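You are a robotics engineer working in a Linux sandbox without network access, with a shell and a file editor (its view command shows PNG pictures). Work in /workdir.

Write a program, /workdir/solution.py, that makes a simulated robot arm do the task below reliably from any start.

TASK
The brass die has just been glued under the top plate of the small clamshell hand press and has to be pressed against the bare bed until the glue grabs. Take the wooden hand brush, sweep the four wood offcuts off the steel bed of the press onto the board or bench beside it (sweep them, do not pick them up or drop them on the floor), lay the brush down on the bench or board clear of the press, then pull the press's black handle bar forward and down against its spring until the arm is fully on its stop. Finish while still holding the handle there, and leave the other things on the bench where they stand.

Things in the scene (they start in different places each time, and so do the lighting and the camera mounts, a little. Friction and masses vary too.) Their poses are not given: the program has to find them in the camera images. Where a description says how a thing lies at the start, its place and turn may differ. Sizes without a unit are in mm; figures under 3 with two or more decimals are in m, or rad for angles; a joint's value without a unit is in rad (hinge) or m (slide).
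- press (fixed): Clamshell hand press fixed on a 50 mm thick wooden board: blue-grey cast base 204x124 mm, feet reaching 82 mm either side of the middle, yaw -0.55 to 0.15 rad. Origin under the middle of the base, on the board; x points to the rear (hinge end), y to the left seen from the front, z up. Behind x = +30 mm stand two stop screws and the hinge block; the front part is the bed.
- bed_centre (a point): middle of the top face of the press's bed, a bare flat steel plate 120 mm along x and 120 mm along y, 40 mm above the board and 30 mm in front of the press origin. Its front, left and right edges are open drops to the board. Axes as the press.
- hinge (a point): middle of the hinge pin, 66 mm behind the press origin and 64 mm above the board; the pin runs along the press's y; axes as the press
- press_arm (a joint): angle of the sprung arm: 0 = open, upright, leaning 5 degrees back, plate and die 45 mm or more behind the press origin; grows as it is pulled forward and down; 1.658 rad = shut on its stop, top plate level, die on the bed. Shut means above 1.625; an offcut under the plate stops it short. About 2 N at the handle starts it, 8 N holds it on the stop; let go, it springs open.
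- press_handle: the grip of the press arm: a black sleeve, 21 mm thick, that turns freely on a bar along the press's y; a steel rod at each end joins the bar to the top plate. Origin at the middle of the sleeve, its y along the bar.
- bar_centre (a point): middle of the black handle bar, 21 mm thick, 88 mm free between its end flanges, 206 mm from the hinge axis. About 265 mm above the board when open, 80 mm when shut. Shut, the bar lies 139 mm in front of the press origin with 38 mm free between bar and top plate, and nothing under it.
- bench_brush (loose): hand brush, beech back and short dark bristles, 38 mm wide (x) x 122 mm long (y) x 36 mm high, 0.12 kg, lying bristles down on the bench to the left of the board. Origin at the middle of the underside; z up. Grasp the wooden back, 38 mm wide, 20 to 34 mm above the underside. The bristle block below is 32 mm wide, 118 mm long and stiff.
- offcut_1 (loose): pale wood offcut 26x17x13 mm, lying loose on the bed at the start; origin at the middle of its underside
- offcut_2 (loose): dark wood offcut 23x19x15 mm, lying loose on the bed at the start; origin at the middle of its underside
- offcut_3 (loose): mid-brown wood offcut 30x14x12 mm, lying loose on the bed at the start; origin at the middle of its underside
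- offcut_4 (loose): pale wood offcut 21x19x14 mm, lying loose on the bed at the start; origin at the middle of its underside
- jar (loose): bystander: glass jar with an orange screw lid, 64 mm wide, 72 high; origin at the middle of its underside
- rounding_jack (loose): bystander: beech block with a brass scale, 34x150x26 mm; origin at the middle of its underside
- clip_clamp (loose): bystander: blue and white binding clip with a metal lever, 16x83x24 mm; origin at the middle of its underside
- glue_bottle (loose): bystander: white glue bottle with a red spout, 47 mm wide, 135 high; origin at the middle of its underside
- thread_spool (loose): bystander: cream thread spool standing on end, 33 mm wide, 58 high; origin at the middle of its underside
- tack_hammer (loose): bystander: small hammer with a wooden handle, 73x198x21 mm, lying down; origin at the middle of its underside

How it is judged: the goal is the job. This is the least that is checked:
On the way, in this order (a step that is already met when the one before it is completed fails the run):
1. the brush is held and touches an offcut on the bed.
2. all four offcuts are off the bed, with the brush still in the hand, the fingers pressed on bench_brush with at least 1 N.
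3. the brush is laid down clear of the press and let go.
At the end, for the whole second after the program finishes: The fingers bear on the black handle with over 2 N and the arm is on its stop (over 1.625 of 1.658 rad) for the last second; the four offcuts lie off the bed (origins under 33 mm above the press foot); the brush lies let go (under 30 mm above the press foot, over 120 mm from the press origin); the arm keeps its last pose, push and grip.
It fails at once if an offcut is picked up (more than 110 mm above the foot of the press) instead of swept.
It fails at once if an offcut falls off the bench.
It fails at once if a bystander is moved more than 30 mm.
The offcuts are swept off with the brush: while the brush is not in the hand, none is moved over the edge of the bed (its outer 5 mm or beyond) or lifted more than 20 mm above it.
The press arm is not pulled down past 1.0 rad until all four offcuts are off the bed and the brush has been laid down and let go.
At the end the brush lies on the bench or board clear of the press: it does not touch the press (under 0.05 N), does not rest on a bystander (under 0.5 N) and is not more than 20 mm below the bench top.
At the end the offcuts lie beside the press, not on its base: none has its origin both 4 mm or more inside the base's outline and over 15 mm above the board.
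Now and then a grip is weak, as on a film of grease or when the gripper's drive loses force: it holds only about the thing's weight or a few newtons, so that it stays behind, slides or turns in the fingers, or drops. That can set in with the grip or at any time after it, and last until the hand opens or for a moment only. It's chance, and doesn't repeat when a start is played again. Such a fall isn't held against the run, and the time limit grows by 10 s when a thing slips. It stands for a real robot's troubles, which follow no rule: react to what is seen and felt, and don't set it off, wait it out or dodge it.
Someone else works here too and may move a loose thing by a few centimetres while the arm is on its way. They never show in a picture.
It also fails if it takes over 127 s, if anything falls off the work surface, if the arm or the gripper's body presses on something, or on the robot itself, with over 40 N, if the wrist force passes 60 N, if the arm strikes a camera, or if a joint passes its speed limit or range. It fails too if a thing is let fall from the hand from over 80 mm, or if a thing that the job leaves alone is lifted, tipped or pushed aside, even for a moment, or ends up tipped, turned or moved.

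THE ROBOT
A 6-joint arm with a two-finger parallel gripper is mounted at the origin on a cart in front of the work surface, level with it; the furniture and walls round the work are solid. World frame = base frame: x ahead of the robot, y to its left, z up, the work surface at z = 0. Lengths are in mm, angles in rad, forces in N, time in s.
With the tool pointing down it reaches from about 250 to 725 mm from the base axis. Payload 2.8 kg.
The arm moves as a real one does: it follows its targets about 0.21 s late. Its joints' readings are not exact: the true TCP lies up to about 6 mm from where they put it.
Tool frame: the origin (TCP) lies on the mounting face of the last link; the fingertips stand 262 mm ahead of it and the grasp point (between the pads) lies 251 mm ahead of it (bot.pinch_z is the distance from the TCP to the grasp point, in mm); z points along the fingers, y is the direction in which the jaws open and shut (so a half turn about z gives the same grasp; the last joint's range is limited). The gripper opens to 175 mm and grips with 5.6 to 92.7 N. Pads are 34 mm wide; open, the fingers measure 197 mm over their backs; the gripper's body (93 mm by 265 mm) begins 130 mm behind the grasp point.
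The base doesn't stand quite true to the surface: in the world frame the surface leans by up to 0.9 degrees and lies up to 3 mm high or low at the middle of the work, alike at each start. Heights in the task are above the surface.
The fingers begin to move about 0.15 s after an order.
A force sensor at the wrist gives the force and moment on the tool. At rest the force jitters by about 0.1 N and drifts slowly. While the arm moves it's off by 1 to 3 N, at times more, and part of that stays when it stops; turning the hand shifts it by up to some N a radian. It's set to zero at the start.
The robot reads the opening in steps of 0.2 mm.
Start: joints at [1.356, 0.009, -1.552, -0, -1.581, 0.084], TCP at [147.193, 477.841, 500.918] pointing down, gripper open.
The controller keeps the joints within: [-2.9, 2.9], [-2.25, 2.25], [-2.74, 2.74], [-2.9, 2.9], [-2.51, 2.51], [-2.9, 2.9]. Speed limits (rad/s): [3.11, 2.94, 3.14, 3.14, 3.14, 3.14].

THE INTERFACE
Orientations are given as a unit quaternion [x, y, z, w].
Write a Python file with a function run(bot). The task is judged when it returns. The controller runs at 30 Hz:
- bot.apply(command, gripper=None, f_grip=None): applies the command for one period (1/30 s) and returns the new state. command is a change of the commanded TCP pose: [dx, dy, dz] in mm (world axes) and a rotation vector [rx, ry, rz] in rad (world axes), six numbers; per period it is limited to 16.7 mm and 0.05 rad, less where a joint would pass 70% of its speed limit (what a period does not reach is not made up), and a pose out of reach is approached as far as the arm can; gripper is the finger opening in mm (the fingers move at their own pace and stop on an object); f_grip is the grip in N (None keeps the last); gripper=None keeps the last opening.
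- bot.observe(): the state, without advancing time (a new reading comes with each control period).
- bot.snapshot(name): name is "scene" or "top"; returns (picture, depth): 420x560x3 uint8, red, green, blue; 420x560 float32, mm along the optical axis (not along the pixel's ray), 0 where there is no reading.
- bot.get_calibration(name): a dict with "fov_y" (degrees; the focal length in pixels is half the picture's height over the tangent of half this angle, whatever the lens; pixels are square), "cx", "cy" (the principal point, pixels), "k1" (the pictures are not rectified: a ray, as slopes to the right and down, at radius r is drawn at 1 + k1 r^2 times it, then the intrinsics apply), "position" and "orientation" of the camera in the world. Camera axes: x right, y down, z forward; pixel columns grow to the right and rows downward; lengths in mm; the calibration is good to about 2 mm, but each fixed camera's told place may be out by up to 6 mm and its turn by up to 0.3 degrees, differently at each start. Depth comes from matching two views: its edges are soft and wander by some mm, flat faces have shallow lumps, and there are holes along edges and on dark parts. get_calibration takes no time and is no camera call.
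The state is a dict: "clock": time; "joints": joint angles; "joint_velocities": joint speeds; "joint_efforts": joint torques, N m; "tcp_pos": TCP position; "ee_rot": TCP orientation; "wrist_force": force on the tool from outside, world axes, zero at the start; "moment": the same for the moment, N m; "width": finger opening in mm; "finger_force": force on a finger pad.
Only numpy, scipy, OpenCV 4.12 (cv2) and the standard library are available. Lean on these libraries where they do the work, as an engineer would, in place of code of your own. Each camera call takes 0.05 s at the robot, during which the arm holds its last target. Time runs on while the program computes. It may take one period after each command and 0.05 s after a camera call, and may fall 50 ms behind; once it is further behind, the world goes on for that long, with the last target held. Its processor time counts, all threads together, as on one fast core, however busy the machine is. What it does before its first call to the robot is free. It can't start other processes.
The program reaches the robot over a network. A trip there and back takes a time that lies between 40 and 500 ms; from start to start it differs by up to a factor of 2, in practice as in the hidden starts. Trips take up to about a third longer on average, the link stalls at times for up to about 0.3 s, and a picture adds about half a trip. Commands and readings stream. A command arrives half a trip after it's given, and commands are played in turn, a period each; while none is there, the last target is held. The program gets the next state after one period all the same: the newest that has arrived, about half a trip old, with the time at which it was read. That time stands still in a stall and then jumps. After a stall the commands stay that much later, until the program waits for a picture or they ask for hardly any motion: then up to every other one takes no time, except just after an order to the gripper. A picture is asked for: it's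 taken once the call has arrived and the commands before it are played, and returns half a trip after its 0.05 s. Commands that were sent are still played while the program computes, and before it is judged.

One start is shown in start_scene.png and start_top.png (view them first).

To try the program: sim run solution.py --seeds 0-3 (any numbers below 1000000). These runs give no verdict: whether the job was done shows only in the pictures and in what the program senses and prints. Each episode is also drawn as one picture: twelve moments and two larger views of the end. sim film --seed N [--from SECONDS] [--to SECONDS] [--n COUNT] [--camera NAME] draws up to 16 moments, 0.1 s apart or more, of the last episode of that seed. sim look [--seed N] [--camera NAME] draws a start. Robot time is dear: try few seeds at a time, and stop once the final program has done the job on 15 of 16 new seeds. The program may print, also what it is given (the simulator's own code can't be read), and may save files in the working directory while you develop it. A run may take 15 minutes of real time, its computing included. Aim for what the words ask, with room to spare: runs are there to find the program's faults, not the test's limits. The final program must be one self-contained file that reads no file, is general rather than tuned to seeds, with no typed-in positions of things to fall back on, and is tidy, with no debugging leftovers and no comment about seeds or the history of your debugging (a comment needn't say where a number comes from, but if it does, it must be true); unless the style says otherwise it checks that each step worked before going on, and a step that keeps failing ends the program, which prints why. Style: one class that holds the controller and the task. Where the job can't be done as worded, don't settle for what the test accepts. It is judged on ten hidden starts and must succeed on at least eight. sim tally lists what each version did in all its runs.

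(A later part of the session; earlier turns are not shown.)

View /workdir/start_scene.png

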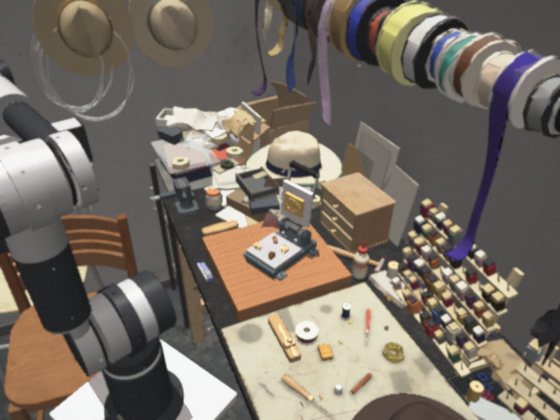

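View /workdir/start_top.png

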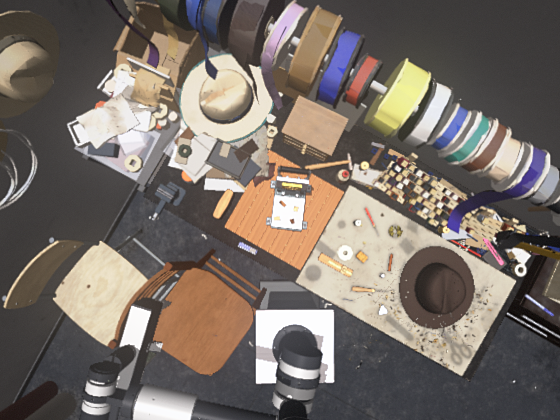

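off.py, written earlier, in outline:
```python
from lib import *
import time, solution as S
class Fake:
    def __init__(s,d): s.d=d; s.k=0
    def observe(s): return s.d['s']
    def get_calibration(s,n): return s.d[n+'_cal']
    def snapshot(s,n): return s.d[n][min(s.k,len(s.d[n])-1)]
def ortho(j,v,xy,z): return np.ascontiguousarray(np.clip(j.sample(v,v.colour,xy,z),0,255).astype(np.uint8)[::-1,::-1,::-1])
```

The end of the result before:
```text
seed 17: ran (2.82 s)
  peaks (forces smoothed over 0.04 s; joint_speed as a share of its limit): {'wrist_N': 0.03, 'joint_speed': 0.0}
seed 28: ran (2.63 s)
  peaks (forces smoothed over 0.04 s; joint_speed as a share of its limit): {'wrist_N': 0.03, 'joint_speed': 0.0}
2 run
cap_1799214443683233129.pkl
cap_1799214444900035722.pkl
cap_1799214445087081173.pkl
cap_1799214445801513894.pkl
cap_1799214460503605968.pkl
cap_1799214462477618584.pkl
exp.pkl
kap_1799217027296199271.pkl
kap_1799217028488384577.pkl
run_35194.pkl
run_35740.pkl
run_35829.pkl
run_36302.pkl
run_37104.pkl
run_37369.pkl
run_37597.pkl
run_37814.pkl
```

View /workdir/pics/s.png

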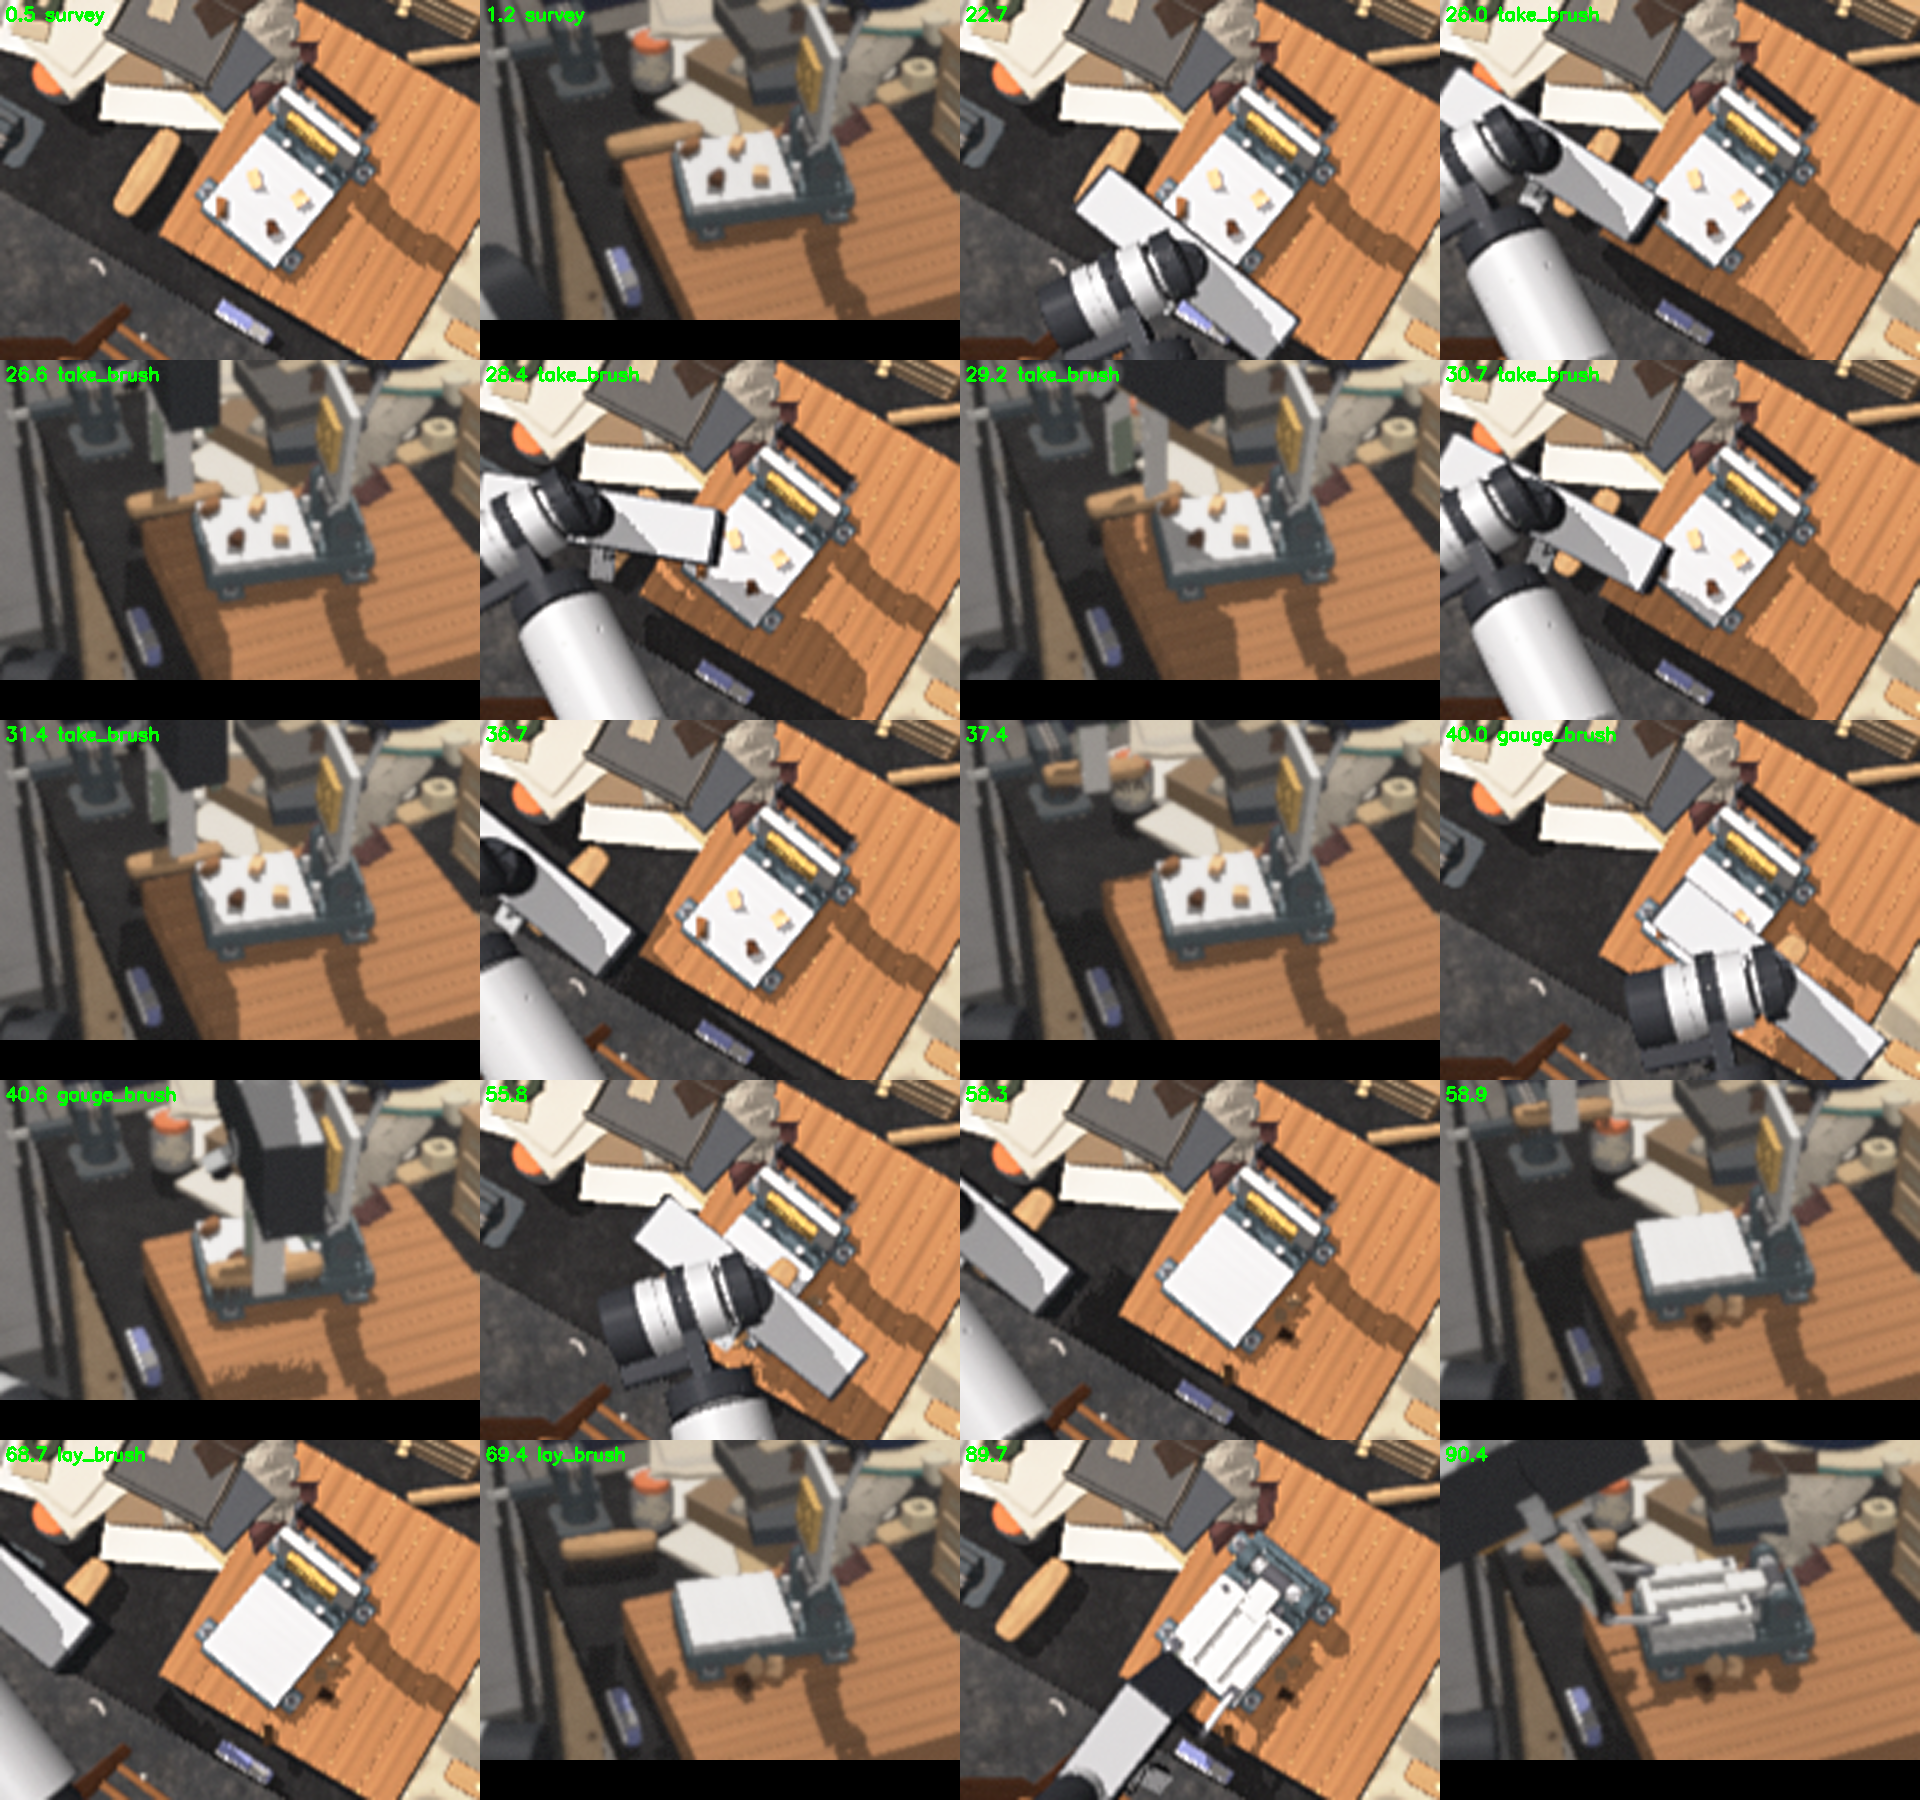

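```bash
cd /workdir; cat > off4.py <<'E'
from off import *
import sys
def L(f):
    d=pickle.load(open(f,'rb'))
    if 'pics' in d: d['top']=[d['pics'][0][3]]; d['scene']=[d['pics'][1][3]]
    return d
if __name__=='__main__':
  out=[]
  _f=S.PressJob.fit_bed
  def fb(s,v,pl,g):
    p=_f(s,v,pl,g); print('    ',p,'z',round(pl@[*p[:2],1],1),np.degrees(pl[:2])); return p
  S.PressJob.fit_bed=fb
  for f in sys.argv[1:]:
    d=L(f); j=S.PressJob(Fake(d)); j.survey(); j.spot_brush(); b=j.brush
    print(f,j.origin,d.get('origin'),b.xy,b.yaw,j.cameras['scene'].bench_shift); r=[]
    for v in j.start_views:
        xy=S.grid((-10,0),(120,100),.7); a=ortho(j,v,xy,40); draw(a,xy,sq*60+[-30,0],(0,255,0)); r.append(a)
        xy=S.grid(b.xy,(120,100),.7); a=ortho(j,v,xy,-21); draw(a,xy,(sq*[61,19])@S.turn(b.yaw).T+b.xy,(0,255,0)); draw(a,xy,(sq*j.board.half)@j.board.axes.T+j.board.centre,(0,0,255)); draw(a,xy,j.clutter,(255,0,255),False); r.append(a)
    out.append(np.vstack(r))
  cv2.imwrite('pics/p.png',np.hstack(out[:6]))
E
python3 off4.py data/kap* data/run_37597.pkl data/run_35*.pkl data/run_36*.pkl data/run_37[138]*.pkl
```

View /workdir/pics/p.png

```text
     [544.21 120.72  -0.44] z 46.0 [ 0.66 -0.33]
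     [550.04 123.44  -0.44] z 50.1 [ 1.08 -0.03]
data/kap_1799217027296199271.pkl [547.73 121.96  48.69] None [  4.76 200.91] -1.1072185088412687 [-3.44  3.24]
     [614.54  84.82  -0.67] z 50.8 [0.67 0.05]
     [612.18  82.7   -0.67] z 45.3 [-0.01  0.11]
data/kap_1799217028488384577.pkl [613.59  83.82  48.72] None [-221.05  195.6 ] -0.4187356646081959 [4.13 2.5 ]
     [550.97 116.06  -0.68] z 50.9 [ 0.68 -0.1 ]
     [549.71 114.66  -0.67] z 49.1 [ 0.23 -0.3 ]
data/run_37597.pkl [550.66 115.22  49.99] [559.35 115.8   47.22] [-103.67  151.6 ] 0.10561568633941487 [-2.23  8.77]
     [603.22  98.1   -0.65] z 41.5 [ 0.39 -0.25]
     [599.57  96.02  -0.63] z 53.1 [0.45 0.25]
data/run_35194.pkl [601.69  97.06  48.23] [606.31  95.32  47.78] [-209.6   230.74] 0.16356056138751374 [ 2.68 -5.34]
     [501.38  32.35  -0.1 ] z 48.5 [ 0.82 -0.25]
     [502.79  33.73  -0.1 ] z 52.5 [1.32 0.17]
data/run_35740.pkl [502.83  33.01  50.35] [501.18  24.07  47.09] [  9.5  354.79] 1.523510614580041 [ 0.53 -3.3 ]
     [532.91  -2.08  -0.29] z 55.0 [ 0.31 -0.41]
     [537.61   6.89  -0.29] z 44.4 [ 0.87 -0.21]
data/run_35829.pkl [535.67   2.2   49.81] [533.1    0.36  47.52] [-16.33 324.39] -0.6702069598615319 [-0.6  0.9]
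     [535.66  66.14  -0.69] z 49.8 [ 0.65 -0.08]
     [527.82  61.47  -0.69] z 55.3 [0.76 0.4 ]
data/run_36302.pkl [532.23  63.91  51.71] [530.66  64.53  47.99] [-171.51  273.45] -0.048676240333967336 [ 2.38 -1.46]
     [579.04  64.23  -0.44] z 44.8 [ 0.53 -0.35]
     [580.93  60.14  -0.45] z 47.0 [ 0.44 -0.03]
data/run_37104.pkl [580.32  62.05  47.29] [582.08  64.35  47.61] [-73.75 265.3 ] -1.3656310968870606 [3.66 3.82]
     [538.09  93.83  -0.33] z 47.6 [ 0.47 -0.35]
     [541.6   96.37  -0.34] z 54.1 [ 0.96 -0.42]
data/run_37369.pkl [540.34  94.84  50.58] [538.17  98.48  47.2 ] [-49.03 193.55] -0.4278553680576991 [4.8  1.39]
     [600.98  22.57  -0.15] z 50.9 [ 0.52 -0.18]
     [605.94  21.5   -0.15] z 54.9 [ 1.08 -0.27]
data/run_37814.pkl [604.02  21.88  51.93] [599.07  21.65  48.09] [-61.21 296.13] -0.4402597653139395 [0.53 0.52]
```

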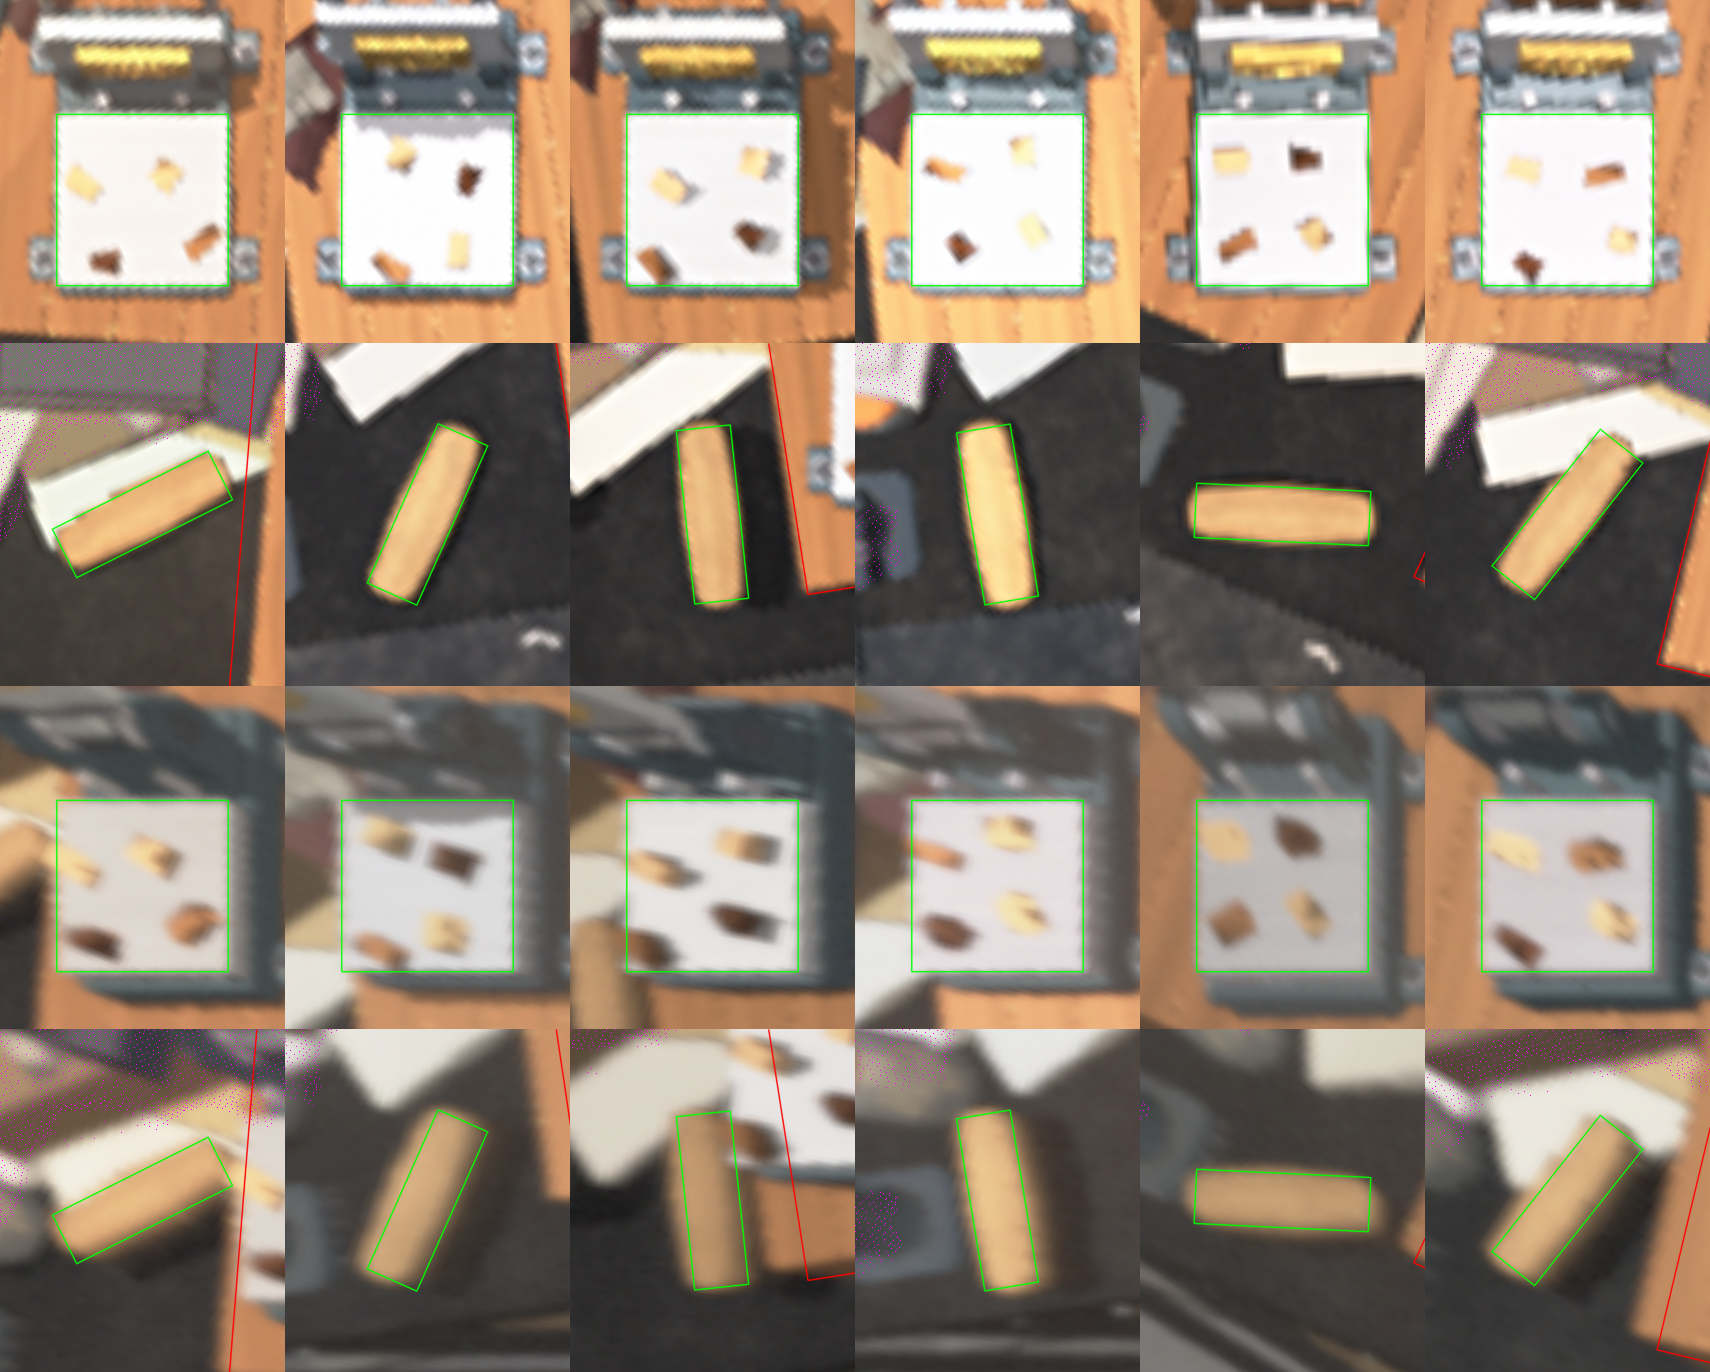

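```bash
cd /workdir; cat > v6.py <<'E'
from off4 import *
import glob
d=L(sorted(glob.glob('data/kap*'))[0]); j=S.PressJob(Fake(d)); j.survey(); j.spot_brush(); b=j.brush; print(j.plan_grasp(b))
loc=(j.clutter-b.xy)@S.turn(b.yaw); k=np.abs(loc[:,0])<20; print(np.sort(loc[k&(loc[:,1]>0),1])[:10])
v=j.start_views[0]; xy=S.grid((0,0),(60,130),10)@S.turn(b.yaw).T+b.xy
print(np.round(j.height_map(v,xy)[:,13:]))
E
python3 v6.py; cat solution.py harness.txt > dev.py; sim film --seed 17 --from 22.9 --to 23.7 --n 4
```

```text
(array([  4.76, 200.91]), np.float64(-1.1072185088412687), np.float64(70.0))
[48.68 53.19 57.59 58.86 60.5  61.34 62.92 65.06 66.31 66.41]
[[-17. -24. -29. -33. -33. -35.  36.  57.  68.  65.  62.  57.  58.  65.]
 [ -8. -18. -28. -30. -39. -18.  21.  49.  64.  68.  64.  66.  61.  58.]
 [-13. -10. -25. -25. -35.   6.  30.  38.  68.  62.  93.  64.  64.  60.]
 [-13. -16. -27. -29. -34.  16.  36.  34.  53.  98.  96.  89.  74.  70.]
 [-12. -13. -31. -30. -39.  13.  33.  32.  44. 107.  87.  79.  85.  85.]
 [-11. -15. -24. -26. -33.  14.  34.  34. 100.  89.  78.  78.  77.  81.]
 [-11. -17. -23. -35. -41.  29.  36.  43. 101.  75.  78.  72.  77.  76.]
 [-20. -14. -26. -39. -24.  30.  32.  88.  90.  77.  70.  74.  81.  87.]
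 [-14. -16. -28. -36.  11.  37.  51. 104.  82.  77.  84.  73.  86. 102.]
 [-21. -12. -18. -27.  36.  50. 100.  91.  77.  78.  72.  78.  91. 104.]
 [-11. -15. -18. -29.  39.  87.  89.  81.  73.  76.  72.  72. 105. 113.]
 [ -8. -15. -22. -37.  -4. 103.  84.  80.  74.  73.  72.  77.  83.  92.]
 [-16. -15. -29. -22.  18. 102.  81.  81.  75.  74.  69.  72.  79.  73.]]
picture: /workdir/pics/part_2_17.png
```

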